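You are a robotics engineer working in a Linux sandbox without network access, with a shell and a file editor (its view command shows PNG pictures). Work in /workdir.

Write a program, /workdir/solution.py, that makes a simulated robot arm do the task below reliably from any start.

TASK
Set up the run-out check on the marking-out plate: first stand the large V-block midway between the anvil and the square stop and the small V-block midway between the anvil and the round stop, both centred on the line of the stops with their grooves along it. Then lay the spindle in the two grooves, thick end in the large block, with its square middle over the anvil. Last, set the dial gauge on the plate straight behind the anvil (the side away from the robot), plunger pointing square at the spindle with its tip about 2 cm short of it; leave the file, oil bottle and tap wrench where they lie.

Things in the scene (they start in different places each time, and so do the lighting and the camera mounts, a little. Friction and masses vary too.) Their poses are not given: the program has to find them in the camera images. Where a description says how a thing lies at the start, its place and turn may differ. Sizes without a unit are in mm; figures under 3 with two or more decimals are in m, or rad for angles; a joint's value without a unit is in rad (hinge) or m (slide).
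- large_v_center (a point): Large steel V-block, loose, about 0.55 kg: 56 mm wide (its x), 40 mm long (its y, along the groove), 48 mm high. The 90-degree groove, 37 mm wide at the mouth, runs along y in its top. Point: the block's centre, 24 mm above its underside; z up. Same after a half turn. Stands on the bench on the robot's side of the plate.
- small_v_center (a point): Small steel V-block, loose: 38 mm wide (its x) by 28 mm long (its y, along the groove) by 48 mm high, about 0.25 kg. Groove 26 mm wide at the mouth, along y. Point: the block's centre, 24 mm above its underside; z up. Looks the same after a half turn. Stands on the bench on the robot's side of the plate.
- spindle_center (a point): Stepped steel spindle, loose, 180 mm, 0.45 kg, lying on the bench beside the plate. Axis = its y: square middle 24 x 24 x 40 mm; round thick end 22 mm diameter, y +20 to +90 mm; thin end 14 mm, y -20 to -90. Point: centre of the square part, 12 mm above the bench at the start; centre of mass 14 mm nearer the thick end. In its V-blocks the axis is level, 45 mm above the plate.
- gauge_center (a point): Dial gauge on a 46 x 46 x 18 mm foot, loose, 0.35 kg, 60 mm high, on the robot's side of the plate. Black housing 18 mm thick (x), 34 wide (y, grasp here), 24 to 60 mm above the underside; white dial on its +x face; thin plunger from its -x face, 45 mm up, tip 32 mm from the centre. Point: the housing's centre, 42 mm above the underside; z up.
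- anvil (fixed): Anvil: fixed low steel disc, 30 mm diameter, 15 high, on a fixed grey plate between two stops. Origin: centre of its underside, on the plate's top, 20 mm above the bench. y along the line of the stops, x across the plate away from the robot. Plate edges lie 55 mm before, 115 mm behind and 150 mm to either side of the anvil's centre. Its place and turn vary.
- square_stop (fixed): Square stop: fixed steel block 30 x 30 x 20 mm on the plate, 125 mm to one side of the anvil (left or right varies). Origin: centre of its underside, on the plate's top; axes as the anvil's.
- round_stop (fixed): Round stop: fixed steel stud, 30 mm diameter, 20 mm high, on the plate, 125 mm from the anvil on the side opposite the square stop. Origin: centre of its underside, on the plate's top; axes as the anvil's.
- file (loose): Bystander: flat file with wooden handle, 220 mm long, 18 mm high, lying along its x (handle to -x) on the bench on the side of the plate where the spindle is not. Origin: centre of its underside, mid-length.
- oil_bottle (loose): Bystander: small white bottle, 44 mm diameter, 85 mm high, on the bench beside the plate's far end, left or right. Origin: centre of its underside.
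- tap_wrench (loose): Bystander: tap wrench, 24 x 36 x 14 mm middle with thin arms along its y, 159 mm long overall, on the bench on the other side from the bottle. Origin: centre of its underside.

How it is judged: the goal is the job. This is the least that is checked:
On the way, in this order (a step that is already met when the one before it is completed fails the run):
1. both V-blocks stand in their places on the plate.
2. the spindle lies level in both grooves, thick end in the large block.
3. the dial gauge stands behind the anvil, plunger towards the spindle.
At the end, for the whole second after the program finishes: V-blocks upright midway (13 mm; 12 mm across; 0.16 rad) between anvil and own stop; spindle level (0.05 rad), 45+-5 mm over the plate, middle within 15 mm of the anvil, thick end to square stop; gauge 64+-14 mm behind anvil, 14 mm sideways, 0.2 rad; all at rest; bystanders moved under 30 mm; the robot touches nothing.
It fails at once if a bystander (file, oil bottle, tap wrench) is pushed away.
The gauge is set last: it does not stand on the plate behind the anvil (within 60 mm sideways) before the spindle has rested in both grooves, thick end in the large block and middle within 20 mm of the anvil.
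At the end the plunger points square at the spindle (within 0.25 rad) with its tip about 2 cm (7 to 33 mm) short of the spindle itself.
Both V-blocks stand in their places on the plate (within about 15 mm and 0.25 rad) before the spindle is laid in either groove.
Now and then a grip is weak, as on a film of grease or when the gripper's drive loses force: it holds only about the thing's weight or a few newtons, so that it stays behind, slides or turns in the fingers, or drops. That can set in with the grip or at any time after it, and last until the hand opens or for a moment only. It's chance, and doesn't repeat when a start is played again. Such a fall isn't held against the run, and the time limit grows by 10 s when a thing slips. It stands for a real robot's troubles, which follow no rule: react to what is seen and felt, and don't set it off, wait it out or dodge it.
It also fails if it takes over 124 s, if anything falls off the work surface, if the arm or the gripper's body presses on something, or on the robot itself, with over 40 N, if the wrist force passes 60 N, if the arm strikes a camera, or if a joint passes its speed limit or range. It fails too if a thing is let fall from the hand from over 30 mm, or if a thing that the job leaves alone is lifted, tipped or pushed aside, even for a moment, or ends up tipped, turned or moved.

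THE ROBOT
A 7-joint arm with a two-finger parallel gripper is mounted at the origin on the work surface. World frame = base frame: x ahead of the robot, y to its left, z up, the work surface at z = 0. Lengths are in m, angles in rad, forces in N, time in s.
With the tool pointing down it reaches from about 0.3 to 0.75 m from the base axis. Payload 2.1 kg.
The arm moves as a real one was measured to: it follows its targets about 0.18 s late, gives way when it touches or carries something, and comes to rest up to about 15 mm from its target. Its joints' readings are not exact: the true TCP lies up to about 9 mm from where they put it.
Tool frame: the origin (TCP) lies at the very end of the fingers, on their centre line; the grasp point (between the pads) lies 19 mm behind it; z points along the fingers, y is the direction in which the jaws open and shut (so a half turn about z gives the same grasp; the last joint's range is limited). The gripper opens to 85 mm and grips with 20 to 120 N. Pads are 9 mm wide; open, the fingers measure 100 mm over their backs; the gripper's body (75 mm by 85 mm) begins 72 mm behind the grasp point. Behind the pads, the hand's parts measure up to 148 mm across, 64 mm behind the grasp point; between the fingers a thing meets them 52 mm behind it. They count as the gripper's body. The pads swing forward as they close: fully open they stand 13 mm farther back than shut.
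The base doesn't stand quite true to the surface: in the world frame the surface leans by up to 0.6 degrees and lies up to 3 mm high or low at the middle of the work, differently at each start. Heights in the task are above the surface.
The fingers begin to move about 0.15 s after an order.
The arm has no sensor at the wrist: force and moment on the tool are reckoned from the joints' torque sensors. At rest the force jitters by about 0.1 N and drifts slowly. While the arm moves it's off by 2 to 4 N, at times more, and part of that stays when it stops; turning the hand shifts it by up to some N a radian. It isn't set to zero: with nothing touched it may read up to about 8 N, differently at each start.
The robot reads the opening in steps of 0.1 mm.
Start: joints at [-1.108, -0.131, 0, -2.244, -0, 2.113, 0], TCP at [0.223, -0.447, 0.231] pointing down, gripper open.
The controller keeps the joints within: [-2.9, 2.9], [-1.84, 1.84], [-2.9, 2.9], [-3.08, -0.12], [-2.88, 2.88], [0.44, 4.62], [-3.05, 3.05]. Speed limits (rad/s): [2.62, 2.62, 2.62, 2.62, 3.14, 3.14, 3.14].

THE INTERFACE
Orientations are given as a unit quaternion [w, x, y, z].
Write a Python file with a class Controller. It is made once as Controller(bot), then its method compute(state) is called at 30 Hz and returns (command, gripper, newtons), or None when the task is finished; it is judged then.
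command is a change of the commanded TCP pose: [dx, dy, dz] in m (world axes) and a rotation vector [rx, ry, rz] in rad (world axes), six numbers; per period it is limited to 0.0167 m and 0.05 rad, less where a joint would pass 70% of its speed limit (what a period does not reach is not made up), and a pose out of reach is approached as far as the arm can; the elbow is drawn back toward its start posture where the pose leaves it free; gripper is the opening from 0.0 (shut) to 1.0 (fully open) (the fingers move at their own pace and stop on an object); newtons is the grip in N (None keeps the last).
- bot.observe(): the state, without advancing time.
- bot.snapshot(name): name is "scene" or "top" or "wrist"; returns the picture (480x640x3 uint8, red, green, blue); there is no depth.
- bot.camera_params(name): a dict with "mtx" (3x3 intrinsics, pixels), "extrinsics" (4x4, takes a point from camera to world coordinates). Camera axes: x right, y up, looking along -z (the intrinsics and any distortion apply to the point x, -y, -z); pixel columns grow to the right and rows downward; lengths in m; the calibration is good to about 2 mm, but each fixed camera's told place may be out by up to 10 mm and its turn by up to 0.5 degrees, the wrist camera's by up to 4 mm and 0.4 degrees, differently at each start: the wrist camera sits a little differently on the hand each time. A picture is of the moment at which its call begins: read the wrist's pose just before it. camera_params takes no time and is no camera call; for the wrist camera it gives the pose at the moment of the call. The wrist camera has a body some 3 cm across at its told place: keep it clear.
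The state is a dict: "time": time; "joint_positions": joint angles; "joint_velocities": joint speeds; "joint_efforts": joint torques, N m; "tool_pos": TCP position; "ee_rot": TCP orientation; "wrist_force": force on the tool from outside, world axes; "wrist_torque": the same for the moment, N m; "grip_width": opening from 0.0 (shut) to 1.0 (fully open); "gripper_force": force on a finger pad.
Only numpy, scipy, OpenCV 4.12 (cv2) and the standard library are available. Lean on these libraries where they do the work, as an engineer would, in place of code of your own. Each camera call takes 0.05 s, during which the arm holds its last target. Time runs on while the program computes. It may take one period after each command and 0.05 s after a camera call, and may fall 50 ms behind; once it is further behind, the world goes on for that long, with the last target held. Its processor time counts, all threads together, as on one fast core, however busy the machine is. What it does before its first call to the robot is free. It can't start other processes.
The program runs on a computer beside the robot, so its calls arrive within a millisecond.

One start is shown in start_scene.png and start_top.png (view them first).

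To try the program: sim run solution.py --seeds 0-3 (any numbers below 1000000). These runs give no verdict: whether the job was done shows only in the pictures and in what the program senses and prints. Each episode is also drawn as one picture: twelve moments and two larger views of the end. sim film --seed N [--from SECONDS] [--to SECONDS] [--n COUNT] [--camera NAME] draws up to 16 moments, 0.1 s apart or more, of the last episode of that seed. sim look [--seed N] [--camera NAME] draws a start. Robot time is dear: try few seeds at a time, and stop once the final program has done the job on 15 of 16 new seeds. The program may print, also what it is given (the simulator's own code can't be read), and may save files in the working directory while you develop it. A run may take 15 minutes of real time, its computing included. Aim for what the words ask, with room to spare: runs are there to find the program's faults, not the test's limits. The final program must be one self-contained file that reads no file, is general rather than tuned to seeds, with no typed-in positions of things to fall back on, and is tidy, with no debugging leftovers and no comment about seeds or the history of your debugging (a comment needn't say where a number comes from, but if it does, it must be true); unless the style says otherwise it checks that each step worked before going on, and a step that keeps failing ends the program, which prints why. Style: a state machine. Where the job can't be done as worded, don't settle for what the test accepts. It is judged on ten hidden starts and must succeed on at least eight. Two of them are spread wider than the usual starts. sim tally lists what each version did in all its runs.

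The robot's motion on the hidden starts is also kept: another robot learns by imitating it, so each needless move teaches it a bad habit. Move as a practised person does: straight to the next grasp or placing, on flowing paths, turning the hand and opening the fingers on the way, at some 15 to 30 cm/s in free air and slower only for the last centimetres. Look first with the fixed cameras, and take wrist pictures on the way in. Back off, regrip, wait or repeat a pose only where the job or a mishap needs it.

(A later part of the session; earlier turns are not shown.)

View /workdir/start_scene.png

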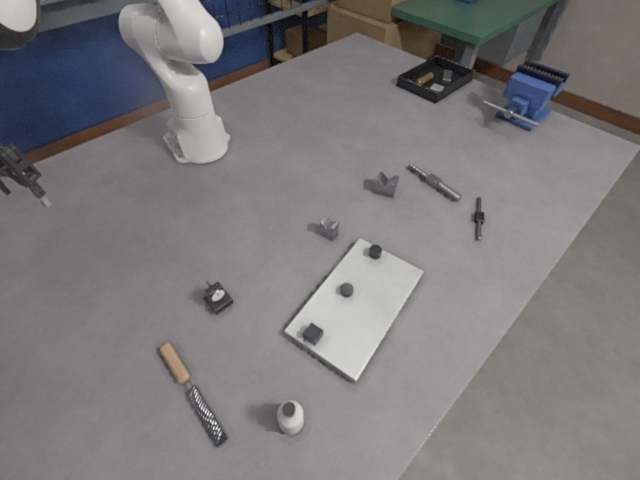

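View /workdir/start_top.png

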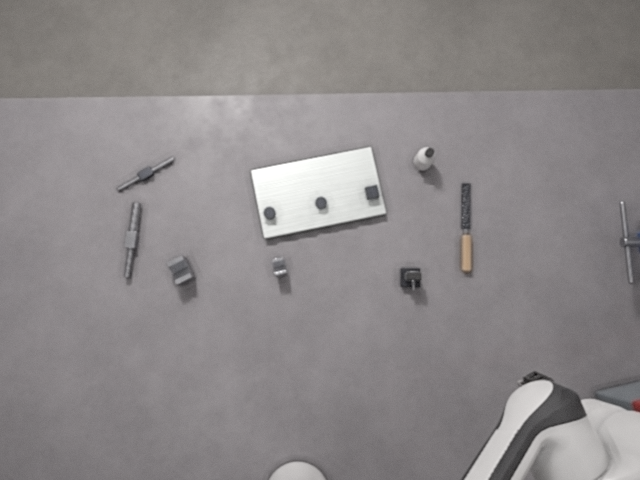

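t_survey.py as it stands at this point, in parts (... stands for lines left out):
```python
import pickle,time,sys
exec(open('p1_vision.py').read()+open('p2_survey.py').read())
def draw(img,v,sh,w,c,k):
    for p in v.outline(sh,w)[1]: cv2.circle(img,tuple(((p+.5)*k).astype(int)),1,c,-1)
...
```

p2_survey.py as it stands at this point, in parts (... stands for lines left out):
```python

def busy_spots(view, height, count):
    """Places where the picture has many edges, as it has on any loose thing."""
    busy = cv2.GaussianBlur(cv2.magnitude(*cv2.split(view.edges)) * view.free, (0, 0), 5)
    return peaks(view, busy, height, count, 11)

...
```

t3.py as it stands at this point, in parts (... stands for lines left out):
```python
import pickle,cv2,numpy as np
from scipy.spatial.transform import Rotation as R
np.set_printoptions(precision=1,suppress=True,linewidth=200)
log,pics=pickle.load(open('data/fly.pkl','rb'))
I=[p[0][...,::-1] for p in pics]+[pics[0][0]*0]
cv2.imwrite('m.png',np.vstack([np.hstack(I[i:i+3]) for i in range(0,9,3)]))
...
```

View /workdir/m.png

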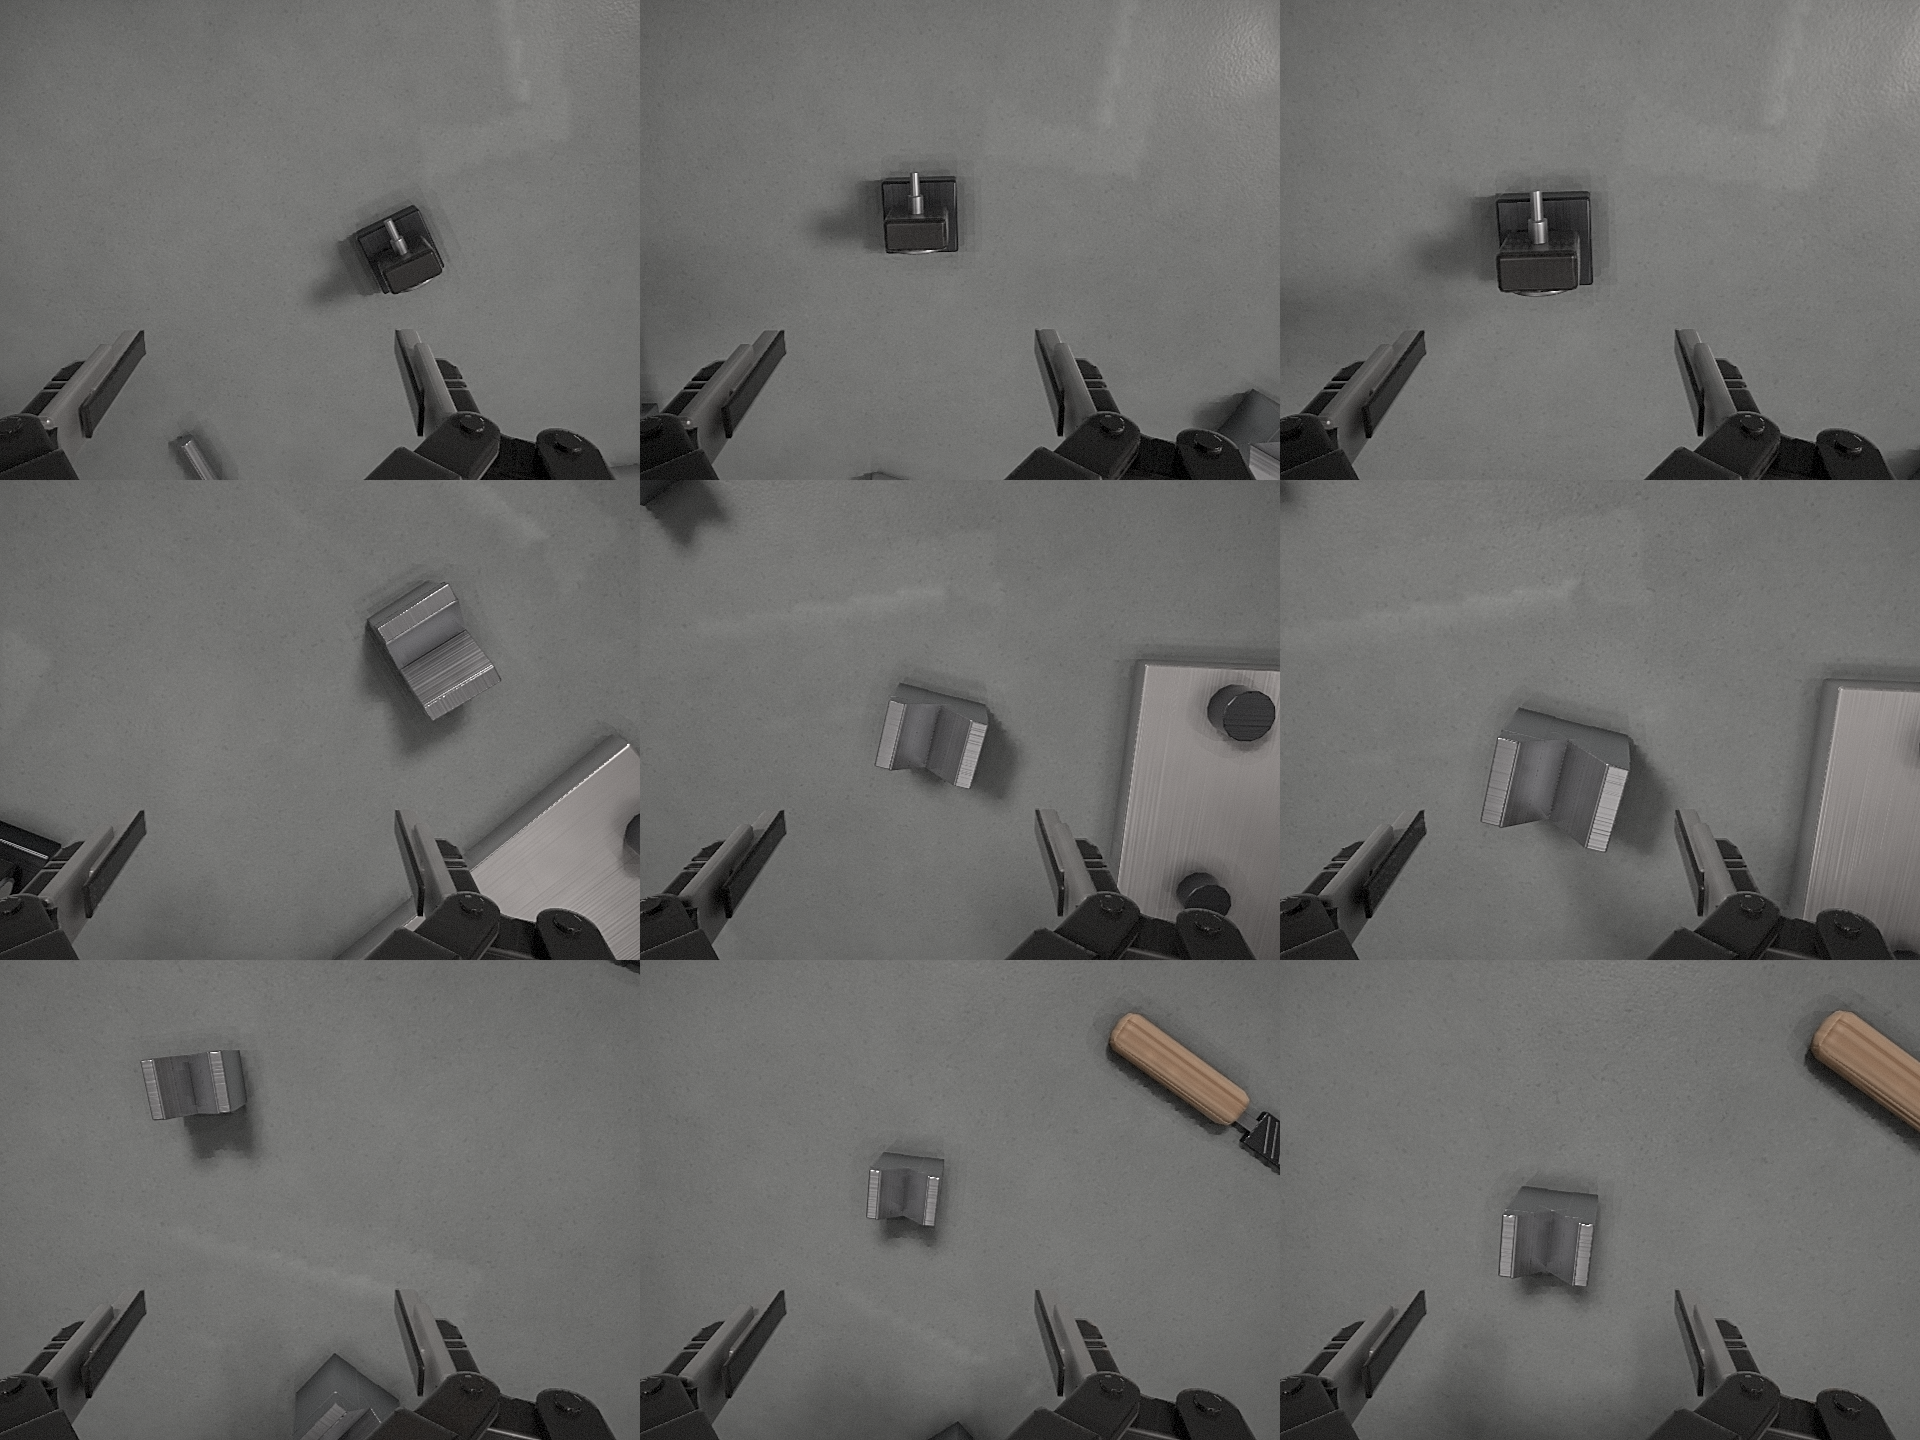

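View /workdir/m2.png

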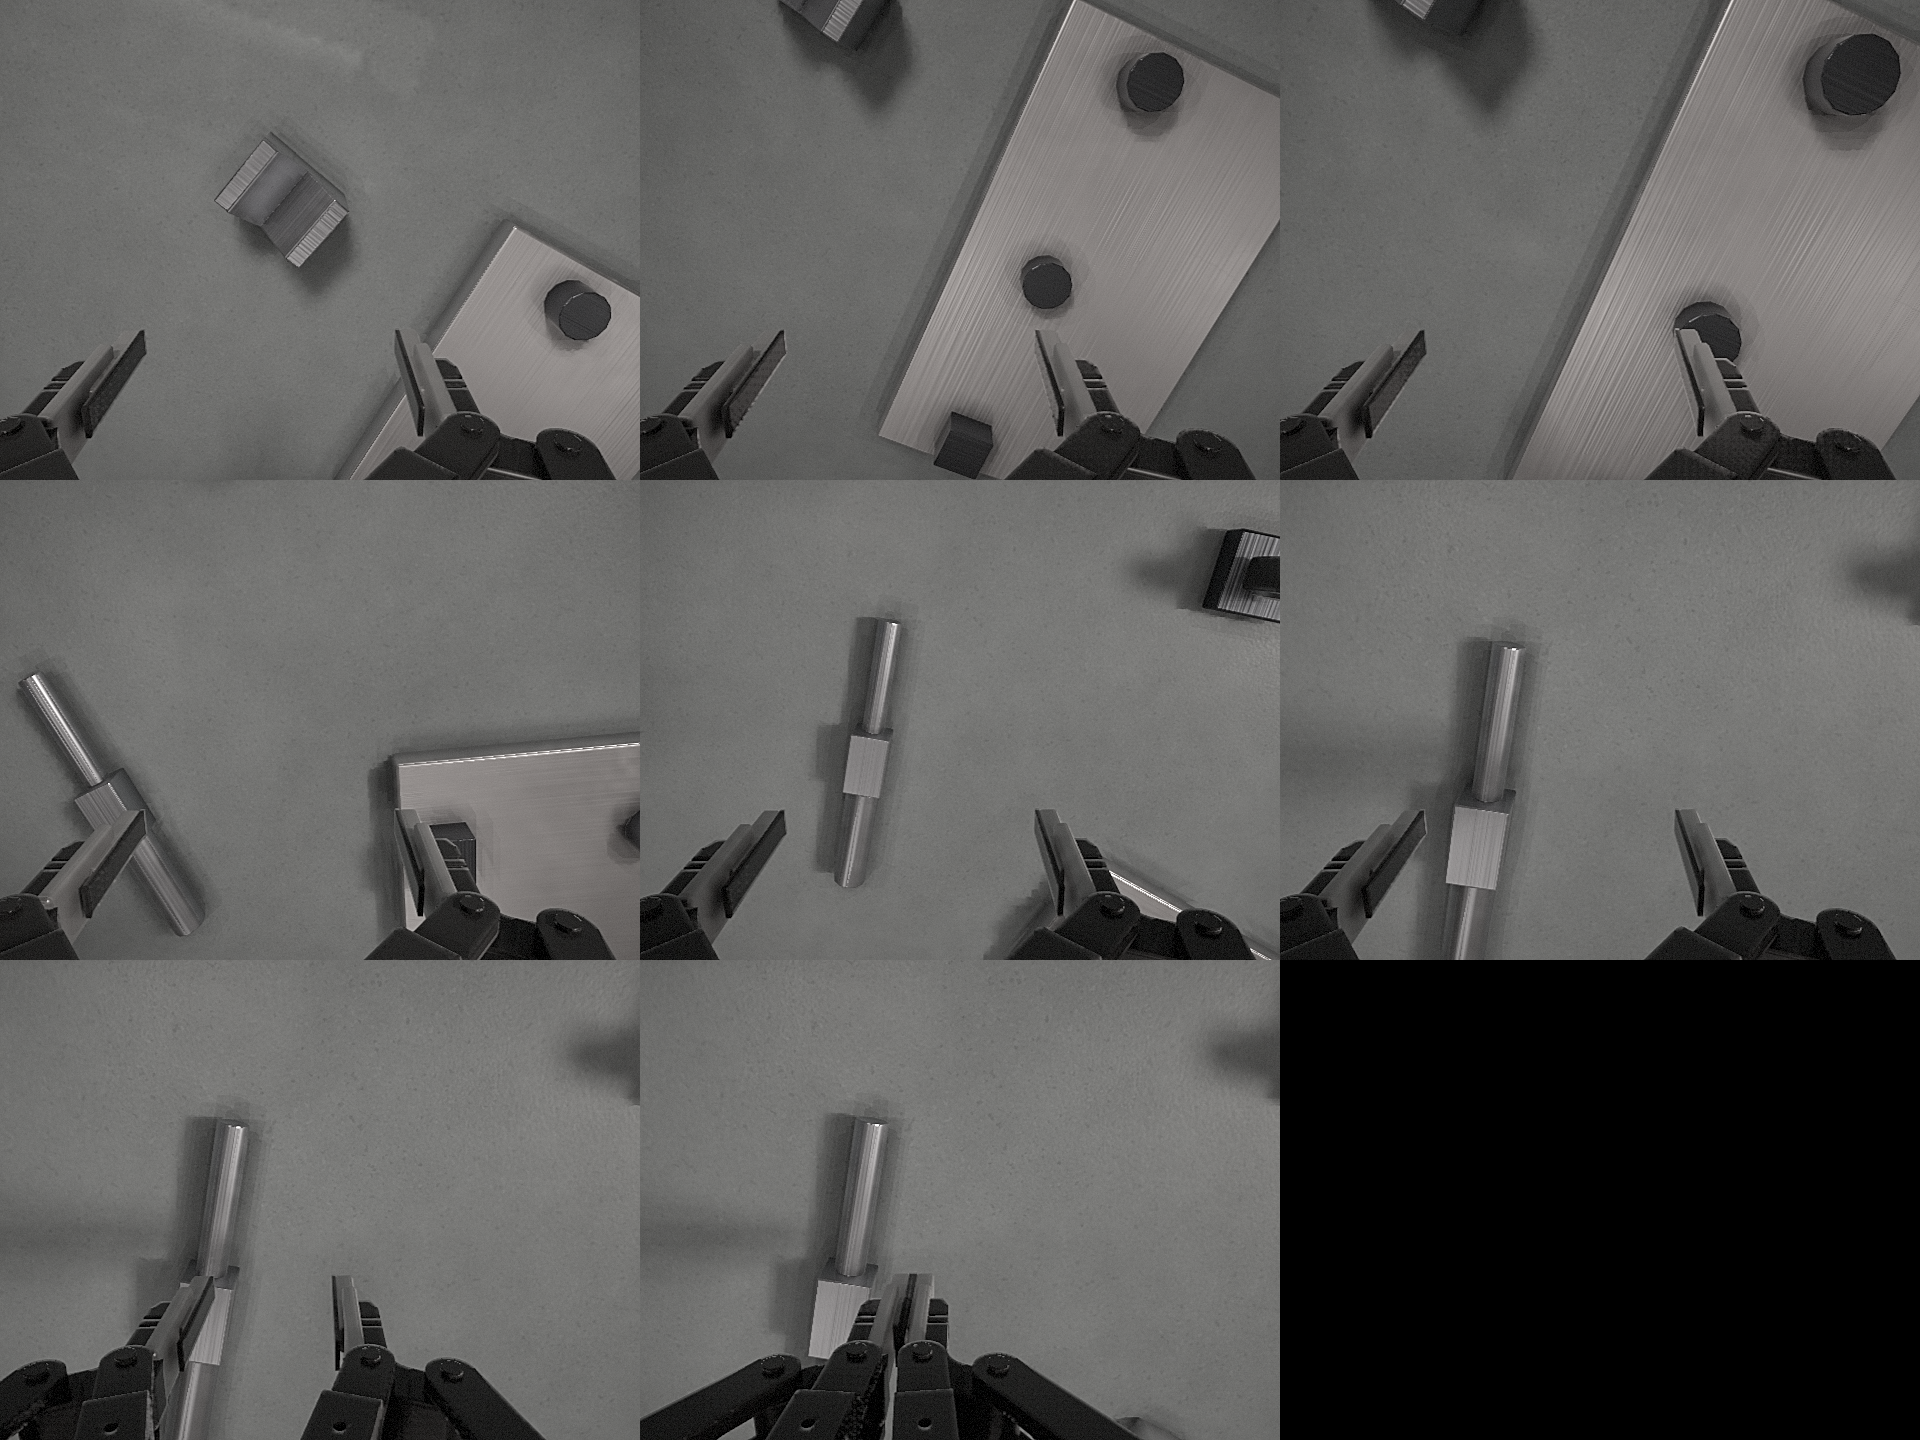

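```bash
cd /workdir; python3 - <<'E'
s=open('p1_vision.py').read()
s=s[:s.index('# ---------------------------------------------------------------- shapes')]
s+='''# ---------------------------------------------------------------- shapes

@dataclass
class Prism:
    """An outline (mm, the two other axes in cyclic order) drawn out along an axis."""
    outline: np.ndarray
    axis: int
    span: tuple
    weight: float = 1.0
    rounded: bool = False

    def ends(self):
        return [np.roll(np.c_[np.full(len(self.outline), end), self.outline], self.axis, 1) * MM
                for end in self.span]


def box(x, y, z, weight=1.0):
    corners = [(x[0], y[0]), (x[1], y[0]), (x[1], y[1]), (x[0], y[1])]
    return Prism(np.array(corners), 2, z, weight)


def cylinder(axis, span, diameter, centre=(0, 0), weight=1.0):
    angles = np.linspace(0, 2 * np.pi, 12, endpoint=False)
    ring = np.c_[np.cos(angles), np.sin(angles)] * diameter / 2 + centre
    return Prism(ring, axis, span, weight, True)


def lattice(xs, ys, zs):
    return np.stack(np.meshgrid(xs, ys, zs), -1).reshape(-1, 3) * MM


PLAIN, DARK, BRIGHT = np.array([(-1.0, 0.0), (0.0, -1.0), (0.0, 1.0)])


class Shape:
    """Sample points of a thing, and the convex solids that may hide them.

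    Most points lie along the edges of the prisms.  Marks add points where the
    picture should be plain, dark or bright.
    """

    def __init__(self, prisms, solids=None, marks=(), spacing=4 * MM):
        none = np.zeros(3)
        samples = [(point, none, 0.0, look, none, none)
                   for points, look in marks for point in points]
        for prism in prisms:
            low, high = prism.ends()
            sides = np.roll(low, -1, 0) - low
            faces = np.cross(sides, high - low)
            for i, side in enumerate(sides):
                flanks = (faces[i - 1], faces[i]) if prism.rounded else (none, none)
                for start, edge, between in ((low[i], side, (none, none)),
                                             (high[i], side, (none, none)),
                                             (low[i], high[i] - low[i], flanks)):
                    count = max(1, round(norm(edge) / spacing))
                    weight = prism.weight * norm(edge) / (count * spacing)
                    samples += [(start + edge * (k + 0.5) / count, edge / norm(edge), weight,
                                 np.zeros(2), *between) for k in range(count)]
        (self.points, self.tangents, self.weights, self.looks,
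         self.flank_a, self.flank_b) = map(np.array, zip(*samples))
        self.corners = np.vstack([np.vstack(prism.ends()) for prism in prisms])
        hulls = [np.unique(ConvexHull(np.vstack(solid.ends())).equations.round(7), axis=0)
                 for solid in solids or prisms]
        self.planes = np.vstack(hulls)
        self.first_planes = np.cumsum([0] + [len(hull) for hull in hulls[:-1]])
        self.depths = self.points @ self.planes[:, :3].T + self.planes[:, 3] + 0.1 * MM

    def visible(self, eye):
        """Indices of the points seen from an eye given in the shape's frame."""
        rays = eye - self.points
        on_outline = (rays * self.flank_a).sum(1) * (rays * self.flank_b).sum(1) <= 0
        index = np.flatnonzero(on_outline)
        rate = rays[index] @ self.planes[:, :3].T + 1e-12
        crossing = -self.depths[index] / rate
        enter = np.maximum.reduceat(np.where(rate < 0, crossing, 0), self.first_planes, 1)
        leave = np.minimum.reduceat(np.where(rate > 0, crossing, 1), self.first_planes, 1)
        return index[~(np.maximum(enter, 0) < leave).any(1)]


def v_block(width, length, mouth):
    def profile(*points):
        return Prism(np.array(points, float), 1, (-length / 2, length / 2))
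    root = (24 - mouth / 2, 0)
    right = [(-24, width / 2), (24, width / 2), (24, mouth / 2)]
    left = [(z, -x) for z, x in right]
    return Shape([profile(*right, root, *left[::-1])],
                 [profile(*half, root, (-24, 0)) for half in (left, right)])


def plate_shape(square_side):
    """The plate in the anvil's frame, with the square stop on the given side (+1 or -1)."""
    y = 125 * square_side
    return Shape([box((-55, 115), (-150, 150), (-20, 0), 0.5), cylinder(2, (0, 15), 30),
                  box((-15, 15), (y - 15, y + 15), (0, 20)), cylinder(2, (0, 20), 30, (0, -y))],
                 spacing=6 * MM)


LARGE_BLOCK = v_block(56, 40, 37)
SMALL_BLOCK = v_block(38, 28, 26)
SPINDLE = Shape(
    [box((-12, 12), (-20, 20), (-12, 12), 3), cylinder(1, (20, 90), 22), cylinder(1, (-90, -20), 14)],
    marks=[(lattice((-5, 0, 5), range(-12, 13, 6), 12), 4 * PLAIN),
           (lattice((-8, 0, 8), (-118, -110, 110, 118), 0), 3 * PLAIN)])
GAUGE = Shape(
    [box((-23, 23), (-23, 23), (-42, -24)), box((-9, 9), (-17, 17), (-18, 18)),
     cylinder(0, (9, 12), 30), cylinder(0, (-32, -9), 6, (0, 3))],
    marks=[(lattice((-18, -9, 0, 9, 18), (-18, 18), -24), 2 * DARK),
           (lattice((-18, 18), (-9, 9), -24), 2 * DARK),
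           (lattice((-4, 4), (-10, 0, 10), 18), 2 * DARK),
           (lattice(range(-28, -11, 4), 0, 6), 3 * BRIGHT),
           (lattice(12, (-6, 0, 6), (-6, 0, 6)), 2 * BRIGHT)])
PLATES = {side: plate_shape(side) for side in (1, -1)}


# ---------------------------------------------------------------- vision

MIN_POINTS = 20
FLAT = (0.01, 0.01, 0, 0, 0, 0.2)


def turned(where, angles, axis=UP):
    return [nudged(where, rotvec=angle * axis) for angle in angles]


class View:
    """One picture and its camera, prepared for matching shapes."""

    def __init__(self, image, params, blur=0.7):
        self.image = image
        self.camera = np.array(params["extrinsics"]) @ np.diag([1.0, -1.0, -1.0, 1.0])
        self.mtx = np.array(params["mtx"])
        grey = cv2.cvtColor(image, cv2.COLOR_RGB2GRAY)
        level = cv2.log(cv2.GaussianBlur(grey.astype(np.float32), (0, 0), blur) + 20)
        gx, gy = cv2.Sobel(level, -1, 1, 0, scale=1 / 8), cv2.Sobel(level, -1, 0, 1, scale=1 / 8)
        # Doubled angles make an edge count whichever side is brighter; scaling by the
        # strongest neighbour makes faint edges count nearly as much as strong ones.
        energy = gx * gx + gy * gy
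        scale = 1 / (cv2.dilate(energy, np.ones((3, 3), np.uint8)) + (0.012 / blur) ** 2)
        around = cv2.medianBlur(np.ascontiguousarray(grey[::8, ::8]), 15).astype(np.float32)
        tone = 2.5 * (level - cv2.resize(cv2.log(around + 20), grey.shape[::-1]))
        self.busy = energy * scale
        self._features = {0: cv2.merge([(gx * gx - gy * gy) * scale, 2 * gx * gy * scale,
                                        self.busy, np.clip(tone, -1, 1)])}
        self.free = np.ones(grey.shape, np.uint8)

    def project(self, points):
        local = (points - self.camera[:3, 3]) @ self.camera[:3, :3]
        return (local @ self.mtx.T)[..., :2] / np.maximum(local[..., 2:], 0.01)

    def on_plane(self, pixels, height):
        rays = np.c_[pixels, np.ones(len(pixels))] @ inv(self.mtx).T @ self.camera[:3, :3].T
        return self.camera[:3, 3] + rays * (height - self.camera[2, 3]) / rays[:, 2:]

    def pixel_size(self, point):
        return (point - self.camera[:3, 3]) @ self.camera[:3, 2] / self.mtx[0, 0]

    def cover(self, points, margin=6):
        """Leave out the part of the picture taken up by something in front."""
        hull = cv2.convexHull(self.project(points).astype(np.int32))
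        cv2.fillConvexPoly(self.free, hull, 0)
        cv2.polylines(self.free, [hull], True, 0, 2 * margin)

    def samples(self, shape, where):
        """The shape's points in sight: places, pixels, edge normals and feature weights."""
        index = shape.visible(apply(inv(where), self.camera[:3, 3]))
        points = apply(where, shape.points[index])
        pixels = self.project(points)
        along = self.project(points + MM * shape.tangents[index] @ where[:3, :3].T) - pixels
        length = norm(along, axis=1) + 1e-9
        normals = along[:, ::-1] * (1, -1) / length[:, None]
        weights = shape.weights[index] * np.minimum(length * self.pixel_size(where[:3, 3]) / MM, 1)
        nx, ny = normals.T
        wanted = np.c_[weights * (nx * nx - ny * ny), weights * 2 * nx * ny, shape.looks[index]]
        column, row = np.clip(pixels, 0, (639, 479)).astype(int).T
        keep = (self.free[row, column] > 0) & (column % 639 > 0) & (row % 479 > 0)
        # A shape that is mostly out of sight must not score well on what little is left.
        wanted /= max(weights[keep].sum(), self.least_share * weights.sum(), 1e-9)
        return points[keep], pixels[keep], normals[keep], wanted[keep].astype(np.float32)

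    least_share = 0.9

    def response(self, trials, wanted, blur=0):
        """How well the picture suits each point at each of its trial pixels."""
        if blur not in self._features:
            self._features[blur] = cv2.blur(self._features[0], (2 * blur + 1,) * 2)
        found = cv2.remap(self._features[blur], trials.astype(np.float32), None, cv2.INTER_LINEAR)
        return (found @ wanted[:, :, None])[..., 0]

    def score(self, shape, where):
        _, pixels, normals, wanted = self.samples(shape, where)
        if len(pixels) < MIN_POINTS:
            return 0.0
        trials = pixels[:, None] + normals[:, None] * np.array([-0.7, 0, 0.7])[:, None]
        return float(self.response(trials, wanted).max(1).sum())

    def search(self, shape, guesses, reach, step, axes=np.eye(3)[:2]):
        """Slide each guessed pose over a grid; returns (score, pose) pairs, best first."""
        ticks = np.arange(-round(reach / step), round(reach / step) + 1) * step
        grid = np.stack(np.meshgrid(ticks, ticks), -1).reshape(-1, 2)
        blur = int(np.clip(0.6 * step / self.pixel_size(guesses[0][:3, 3]), 0, 3))
        results = []
        for guess in guesses:
            points, pixels, _, wanted = self.samples(shape, guess)
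            if len(points) < MIN_POINTS:
                results.append((0.0, guess))
                continue
            slopes = (self.project(points[:, None] + MM * axes) - pixels[:, None]) / MM
            trials = grid.astype(np.float32) @ slopes.astype(np.float32)
            trials += pixels[:, None].astype(np.float32)
            scores = self.response(trials, wanted, blur).sum(0)
            best = scores.argmax()
            results.append((float(scores[best]), nudged(guess, grid[best] @ axes)))
        return sorted(results, key=lambda result: -result[0])

    def refine(self, shape, where, leeway, axes=np.eye(3), windows=(3, 2, 1.5, 1.5)):
        """Pull the shape's edges onto the picture's; leeway is the doubt in shifts and turns."""
        moves = np.kron(np.eye(2), axes) * np.array(leeway)[:, None]
        total = np.zeros(6)
        for window in windows:
            points, pixels, normals, wanted = self.samples(shape, where)
            if len(points) < MIN_POINTS:
                break
            offsets = np.linspace(-2.5, 2.5, 21) * window
            fit = self.response(pixels[:, None] + normals[:, None] * offsets[:, None], wanted)
            fit = np.maximum(fit, 0) * np.exp(-0.5 * (offsets / window) ** 2)
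            near = fit * (abs(offsets - offsets[fit.argmax(1), None]) < 1.6)
            error = near @ offsets / (near.sum(1) + 1e-9)
            motion = moves[:, :3] + np.cross(moves[:, 3:], (points - where[:3, 3])[:, None])
            shifts = (self.project(points[:, None] + 0.01 * motion) - pixels[:, None]) / 0.01
            jacobian = (shifts * normals[:, None]).sum(2)
            weighted = 40 * jacobian.T * fit.max(1)
            change = np.linalg.solve(weighted @ jacobian + np.eye(6), weighted @ error - total)
            total += change
            where = nudged(where, *np.split(change @ moves, 2))
        return self.score(shape, where), where
'''
open('p1_vision.py','w').write(s)
s=open('p2_survey.py').read()
s=s.replace("cv2.magnitude(*cv2.split(view.edges)) * view.free","view.busy * view.free")
open('p2_survey.py','w').write(s)
s=open('t_survey.py').read().replace('v.outline','v.samples')
open('t_survey.py','w').write(s)
E
export OMP_NUM_THREADS=1; python3 t_survey.py
cat > t4.py <<'E'
import pickle,time
exec(open('p1_vision.py').read()+open('p2_survey.py').read())
np.set_printoptions(precision=1,suppress=True,linewidth=200)
log,pics=pickle.load(open('data/fly.pkl','rb'))
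G=[(GAUGE,.39,-.23,.042,.18),(LARGE_BLOCK,.52,.03,.024,-.39),(SMALL_BLOCK,.39,.2,.024,.31),(PLATES[-1],.66,-.10,.02,-.18),(SPINDLE,.57,-.40,.012,.2-1.57)]
o=[]
for i in range(15):
    sh,x,y,z,a=G[i//3]
    t=time.process_time();v=View(*pics[i][:2],1.2);t1=time.process_time()
    g=pose((x,y,z),UP*a)
    _,w=v.search(sh,turned(g,np.arange(-2,3)*.07),.05 if i>8 else .021,.003)[0];t2=time.process_time()
    sc,w=v.refine(sh,w,(.01,.01,.006,0,0,.1));t3=time.process_time()
    print(i,'%.2f'%sc,w[:3,3]*1e3,'%.3f'%yaw_of(w),np.array([t1-t,t2-t1,t3-t2])*1e3, v.refine(sh,w@pose(rotvec=UP*np.pi),(.01,.01,.006,0,0,.1))[0])
    im=cv2.resize(v.image[...,::-1],None,fx=2,fy=2)
    for p in v.samples(sh,w)[1]: cv2.circle(im,tuple(((p+.5)*2).astype(int)),1,(0,0,255),-1)
    c=(v.project(w[:3,3])*2).astype(int); x0=np.clip(c[0]-250,0,780);y0=np.clip(c[1]-320,0,320)
    if i%3: o.append(im[y0:y0+640,x0:x0+500])
cv2.imwrite('m.png',np.vstack([np.hstack(o[0::2][:4]),np.hstack([o[1],o[8],o[9],o[7]])]))
E
python3 t4.py
```

View /workdir/m.png

```text
0 side -1 -0.134 1.43 n24 | L 0.55 far 0.36 rot 0.27 (0.52,0.03,-0.40) | S 0.47 far 0.39 rot 0.34 (0.38,0.20,0.44) | P 0.28 far 0.28 rot 0.28 (0.51,0.34,-1.67) | G 0.64 far 0.56 rot 0.55 (0.39,-0.23,0.19) 0.07 1.86
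1 side 1 0.130 1.42 n24 | L 0.53 far 0.32 rot 0.29 (0.37,-0.24,0.21) | S 0.40 far 0.38 rot 0.28 (0.37,0.22,0.48) | P 0.35 far 0.35 rot 0.35 (0.58,0.39,-1.45) | G 0.62 far 0.60 rot 0.00 (0.52,0.10,-0.29) 0.05 1.94
2 side -1 -0.144 1.43 n24 | L 0.50 far 0.30 rot 0.00 (0.57,-0.13,0.20) | S 0.45 far 0.35 rot 0.00 (0.45,0.11,-0.05) | P 0.31 far 0.29 rot 0.24 (0.78,-0.36,3.13) | G 0.57 far 0.47 rot 0.47 (0.42,0.19,-0.34) 0.05 1.84
3 side -1 -0.130 1.33 n24 | L 0.53 far 0.31 rot 0.30 (0.47,0.08,-0.91) | S 0.46 far 0.40 rot 0.29 (0.50,-0.10,0.52) | P 0.32 far 0.28 rot 0.28 (0.56,-0.34,-1.55) | G 0.67 far 0.50 rot 0.28 (0.44,-0.01,-0.48) 0.05 1.85
4 side 1 0.152 1.40 n24 | L 0.50 far 0.31 rot 0.00 (0.54,0.05,0.01) | S 0.47 far 0.39 rot 0.31 (0.52,-0.14,0.28) | P 0.34 far 0.28 rot 0.27 (0.69,-0.42,1.47) | G 0.65 far 0.47 rot 0.45 (0.52,-0.05,-0.03) 0.04 1.83
5 side -1 -0.121 1.42 n24 | L 0.34 far 0.28 rot 0.25 (0.47,-0.07,-0.37) | S 0.47 far 0.32 rot 0.00 (0.53,-0.14,-0.01) | P 0.34 far 0.24 rot 0.32 (0.73,-0.38,-2.90) | G 0.61 far 0.48 rot 0.38 (0.45,0.16,0.27) 0.04 1.92
6 side -1 -0.137 1.44 n24 | L 0.57 far 0.32 rot 0.00 (0.55,-0.25,-0.17) | S 0.44 far 0.38 rot 0.00 (0.44,-0.08,0.06) | P 0.36 far 0.30 rot 0.32 (0.64,-0.17,-1.69) | G 0.65 far 0.53 rot 0.50 (0.51,0.06,-0.31) 0.04 1.92
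7 side 1 0.136 1.35 n24 | L 0.54 far 0.30 rot 0.00 (0.40,0.12,0.07) | S 0.50 far 0.34 rot 0.00 (0.42,-0.15,-0.06) | P 0.33 far 0.28 rot 0.30 (0.69,-0.33,0.41) | G 0.69 far 0.45 rot 0.51 (0.35,0.26,0.06) 0.05 1.86
8 side -1 -0.138 1.44 n24 | L 0.50 far 0.32 rot 0.00 (0.48,-0.22,0.40) | S 0.45 far 0.36 rot 0.28 (0.47,-0.00,-0.58) | P 0.31 far 0.22 rot 0.31 (0.71,-0.33,-3.13) | G 0.68 far 0.49 rot 0.46 (0.44,0.25,0.06) 0.04 1.90
9 side -1 -0.118 1.42 n24 | L 0.58 far 0.32 rot 0.00 (0.53,-0.04,-0.18) | S 0.45 far 0.42 rot 0.34 (0.52,0.16,0.49) | P 0.26 far 0.24 rot 0.25 (0.53,0.33,1.84) | G 0.69 far 0.56 rot 0.34 (0.46,-0.12,0.34) 0.04 1.84
10 side 1 0.136 1.34 n24 | L 0.51 far 0.29 rot 0.00 (0.47,0.11,0.37) | S 0.49 far 0.32 rot 0.29 (0.41,-0.19,-0.08) | P 0.32 far 0.31 rot 0.29 (0.51,-0.34,-1.86) | G 0.49 far 0.45 rot 0.48 (0.44,0.22,-0.07) 0.04 1.91
11 side 1 0.143 1.46 n24 | L 0.44 far 0.32 rot 0.00 (0.38,0.19,0.61) | S 0.43 far 0.34 rot 0.00 (0.45,-0.05,-0.20) | P 0.30 far 0.27 rot 0.30 (0.50,-0.37,1.84) | G 0.70 far 0.40 rot 0.59 (0.43,0.05,0.32) 0.04 1.87
12 side 1 0.141 1.46 n24 | L 0.48 far 0.32 rot 0.00 (0.44,0.22,0.52) | S 0.45 far 0.30 rot 0.00 (0.50,-0.25,-0.81) | P 0.31 far 0.28 rot 0.25 (0.54,-0.31,-1.31) | G 0.72 far 0.42 rot 0.00 (0.43,0.09,-0.06) 0.04 1.75
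13 side 1 0.147 1.45 n24 | L 0.55 far 0.28 rot 0.29 (0.49,-0.06,-0.36) | S 0.48 far 0.42 rot 0.00 (0.42,-0.12,0.21) | P 0.28 far 0.27 rot 0.26 (0.48,-0.05,2.82) | G 0.52 far 0.52 rot 0.49 (0.50,-0.06,-0.32) 0.04 1.78
14 side 1 0.124 1.39 n24 | L 0.54 far 0.30 rot 0.00 (0.51,-0.20,0.12) | S 0.48 far 0.41 rot 0.33 (0.50,-0.01,-0.26) | P 0.35 far 0.29 rot 0.33 (0.63,-0.31,1.42) | G 0.66 far 0.43 rot 0.53 (0.51,0.23,-0.30) 0.04 1.82
15 side 1 0.151 1.40 n24 | L 0.50 far 0.31 rot 0.00 (0.53,-0.02,0.13) | S 0.44 far 0.37 rot 0.00 (0.48,0.24,0.30) | P 0.29 far 0.26 rot 0.28 (0.74,0.29,-0.50) | G 0.64 far 0.46 rot 0.36 (0.54,-0.18,-0.25) 0.04 1.86
16 side 1 0.141 1.43 n24 | L 0.54 far 0.34 rot 0.00 (0.47,-0.18,0.23) | S 0.44 far 0.40 rot 0.00 (0.43,0.20,0.23) | P 0.28 far 0.21 rot 0.26 (0.73,0.31,0.27) | G 0.71 far 0.53 rot 0.40 (0.46,0.02,0.18) 0.04 1.88
17 side 1 0.152 1.42 n24 | L 0.56 far 0.29 rot 0.00 (0.41,0.04,-0.22) | S 0.46 far 0.36 rot 0.00 (0.43,-0.14,-0.00) | P 0.30 far 0.25 rot 0.29 (0.70,-0.34,-0.00) | G 0.59 far 0.43 rot 0.54 (0.41,0.04,-0.25) 0.04 1.93
18 side 1 0.153 1.46 n24 | L 0.46 far 0.38 rot 0.00 (0.47,0.10,0.04) | S 0.44 far 0.36 rot 0.00 (0.41,0.19,0.21) | P 0.27 far 0.24 rot 0.26 (0.50,0.33,1.57) | G 0.66 far 0.45 rot 0.50 (0.50,-0.14,0.15) 0.04 1.91
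19 side 1 0.157 1.44 n24 | L 0.52 far 0.31 rot 0.00 (0.44,0.16,-0.62) | S 0.46 far 0.40 rot 0.27 (0.47,-0.15,0.37) | P 0.35 far 0.31 rot 0.34 (0.61,-0.39,-1.29) | G 0.70 far 0.44 rot 0.00 (0.53,0.10,-0.18) 0.04 1.98
20 side -1 -0.136 1.49 n24 | L 0.48 far 0.34 rot 0.00 (0.53,-0.04,-0.33) | S 0.42 far 0.36 rot 0.00 (0.35,0.22,0.51) | P 0.32 far 0.25 rot 0.00 (0.75,-0.33,-0.00) | G 0.40 far 0.36 rot 0.39 (0.52,-0.04,2.86) 0.04 1.89
21 side -1 -0.097 1.35 n24 | L 0.52 far 0.29 rot 0.00 (0.42,0.28,0.14) | S 0.47 far 0.30 rot 0.34 (0.43,-0.03,-0.00) | P 0.35 far 0.29 rot 0.34 (0.74,-0.28,-0.02) | G 0.64 far 0.39 rot 0.47 (0.44,0.07,-0.04) 0.04 1.85
22 side 1 0.147 1.38 n24 | L 0.48 far 0.31 rot 0.00 (0.43,0.23,0.41) | S 0.54 far 0.31 rot 0.29 (0.44,-0.03,-0.18) | P 0.25 far 0.24 rot 0.25 (0.46,0.29,-1.68) | G 0.69 far 0.38 rot 0.36 (0.43,-0.15,0.28) 0.04 1.81
23 side 1 0.139 1.46 n24 | L 0.58 far 0.32 rot 0.00 (0.47,-0.04,-0.74) | S 0.45 far 0.40 rot 0.30 (0.38,-0.25,0.51) | P 0.32 far 0.30 rot 0.29 (0.75,-0.33,-2.77) | G 0.69 far 0.53 rot 0.42 (0.45,0.22,0.03) 0.04 1.85
24 side -1 -0.118 1.43 n24 | L 0.40 far 0.30 rot 0.23 (0.50,-0.03,0.36) | S 0.45 far 0.31 rot 0.00 (0.46,0.12,-0.73) | P 0.34 far 0.26 rot 0.33 (0.71,-0.32,-2.73) | G 0.73 far 0.46 rot 0.53 (0.45,-0.24,-0.02) 0.04 1.90
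25 side -1 -0.106 1.33 n24 | L 0.54 far 0.37 rot 0.00 (0.47,0.10,-0.31) | S 0.43 far 0.39 rot 0.00 (0.54,0.17,0.28) | P 0.28 far 0.28 rot 0.26 (0.46,0.29,-1.58) | G 0.71 far 0.50 rot 0.29 (0.46,-0.22,-0.19) 0.04 1.78
26 side 1 0.135 1.44 n24 | L 0.54 far 0.31 rot 0.31 (0.45,-0.14,-0.42) | S 0.44 far 0.35 rot 0.00 (0.44,0.23,0.19) | P 0.31 far 0.24 rot 0.31 (0.47,0.33,1.34) | G 0.65 far 0.52 rot 0.42 (0.43,0.04,0.04) 0.04 1.87
27 side 1 0.127 1.35 n24 | L 0.48 far 0.30 rot 0.27 (0.50,0.18,0.33) | S 0.52 far 0.33 rot 0.00 (0.47,-0.24,0.04) | P 0.31 far 0.28 rot 0.00 (0.56,-0.36,-1.82) | G 0.60 far 0.46 rot 0.43 (0.44,-0.00,0.27) 0.04 1.78
28 side 1 0.149 1.45 n24 | L 0.55 far 0.35 rot 0.00 (0.51,0.03,-0.57) | S 0.50 far 0.40 rot 0.21 (0.51,-0.12,-0.08) | P 0.31 far 0.30 rot 0.00 (0.70,-0.35,1.56) | G 0.71 far 0.56 rot 0.42 (0.49,0.27,0.48) 0.04 1.81
29 side 1 0.146 1.43 n24 | L 0.55 far 0.33 rot 0.00 (0.43,0.05,0.12) | S 0.43 far 0.43 rot 0.27 (0.44,0.04,0.07) | P 0.24 far 0.21 rot 0.00 (0.47,-0.28,1.58) | G 0.72 far 0.45 rot 0.39 (0.40,-0.21,-0.23) 0.04 1.80
0 0.85 [ 382.7 -241.1   39.3] 0.169 [7.5 9.4 3.5] 0.5716003775596619
1 0.94 [ 385.3 -239.9   40.8] 0.175 [6.2 9.  3.2] 0.6640991568565369
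2 0.94 [ 386.9 -237.    41. ] 0.165 [4.9 7.5 3.1] 0.6818386316299438
3 0.70 [516.8  21.7  26.2] -0.374 [3.6 6.4 2.5] 0.6940587162971497
4 0.75 [516.7  18.2  27.8] -0.395 [3.2 5.5 2.3] 0.7479174137115479
5 0.67 [515.5  18.9  26.4] -0.390 [5.4 7.2 2.4] 0.6654934883117676
6 0.63 [383.  195.1  23.4] 0.436 [3.3 5.4 2.1] 0.7113916873931885
7 0.69 [386.6 195.5  24.5] 0.391 [2.6 5.2 2.1] 0.6850752830505371
8 0.65 [385.8 199.9  30.5] 0.390 [2.7 6.1 2.1] 0.6777629852294922
9 0.30 [ 680.4 -115.    19.8] -0.188 [ 5.1 24.4  4.1] 0.20101004838943481
10 0.47 [ 674.6 -115.6   20.4] -0.179 [ 7.3 41.5  5.2] 0.25756993889808655
11 0.37 [ 674.5 -112.3   21.3] -0.175 [ 3.  24.8  4.2] 0.19535338878631592
12 0.35 [ 576.  -423.2   13.3] -1.297 [ 3.8 23.3  3.9] 0.29178181290626526
13 0.49 [ 571.7 -420.4   15. ] -1.437 [ 7.4 24.5  3.8] 0.5535159707069397
14 0.53 [ 574.1 -415.8   13.8] -1.383 [ 2.9 23.4  3.6] 0.525456964969635
```

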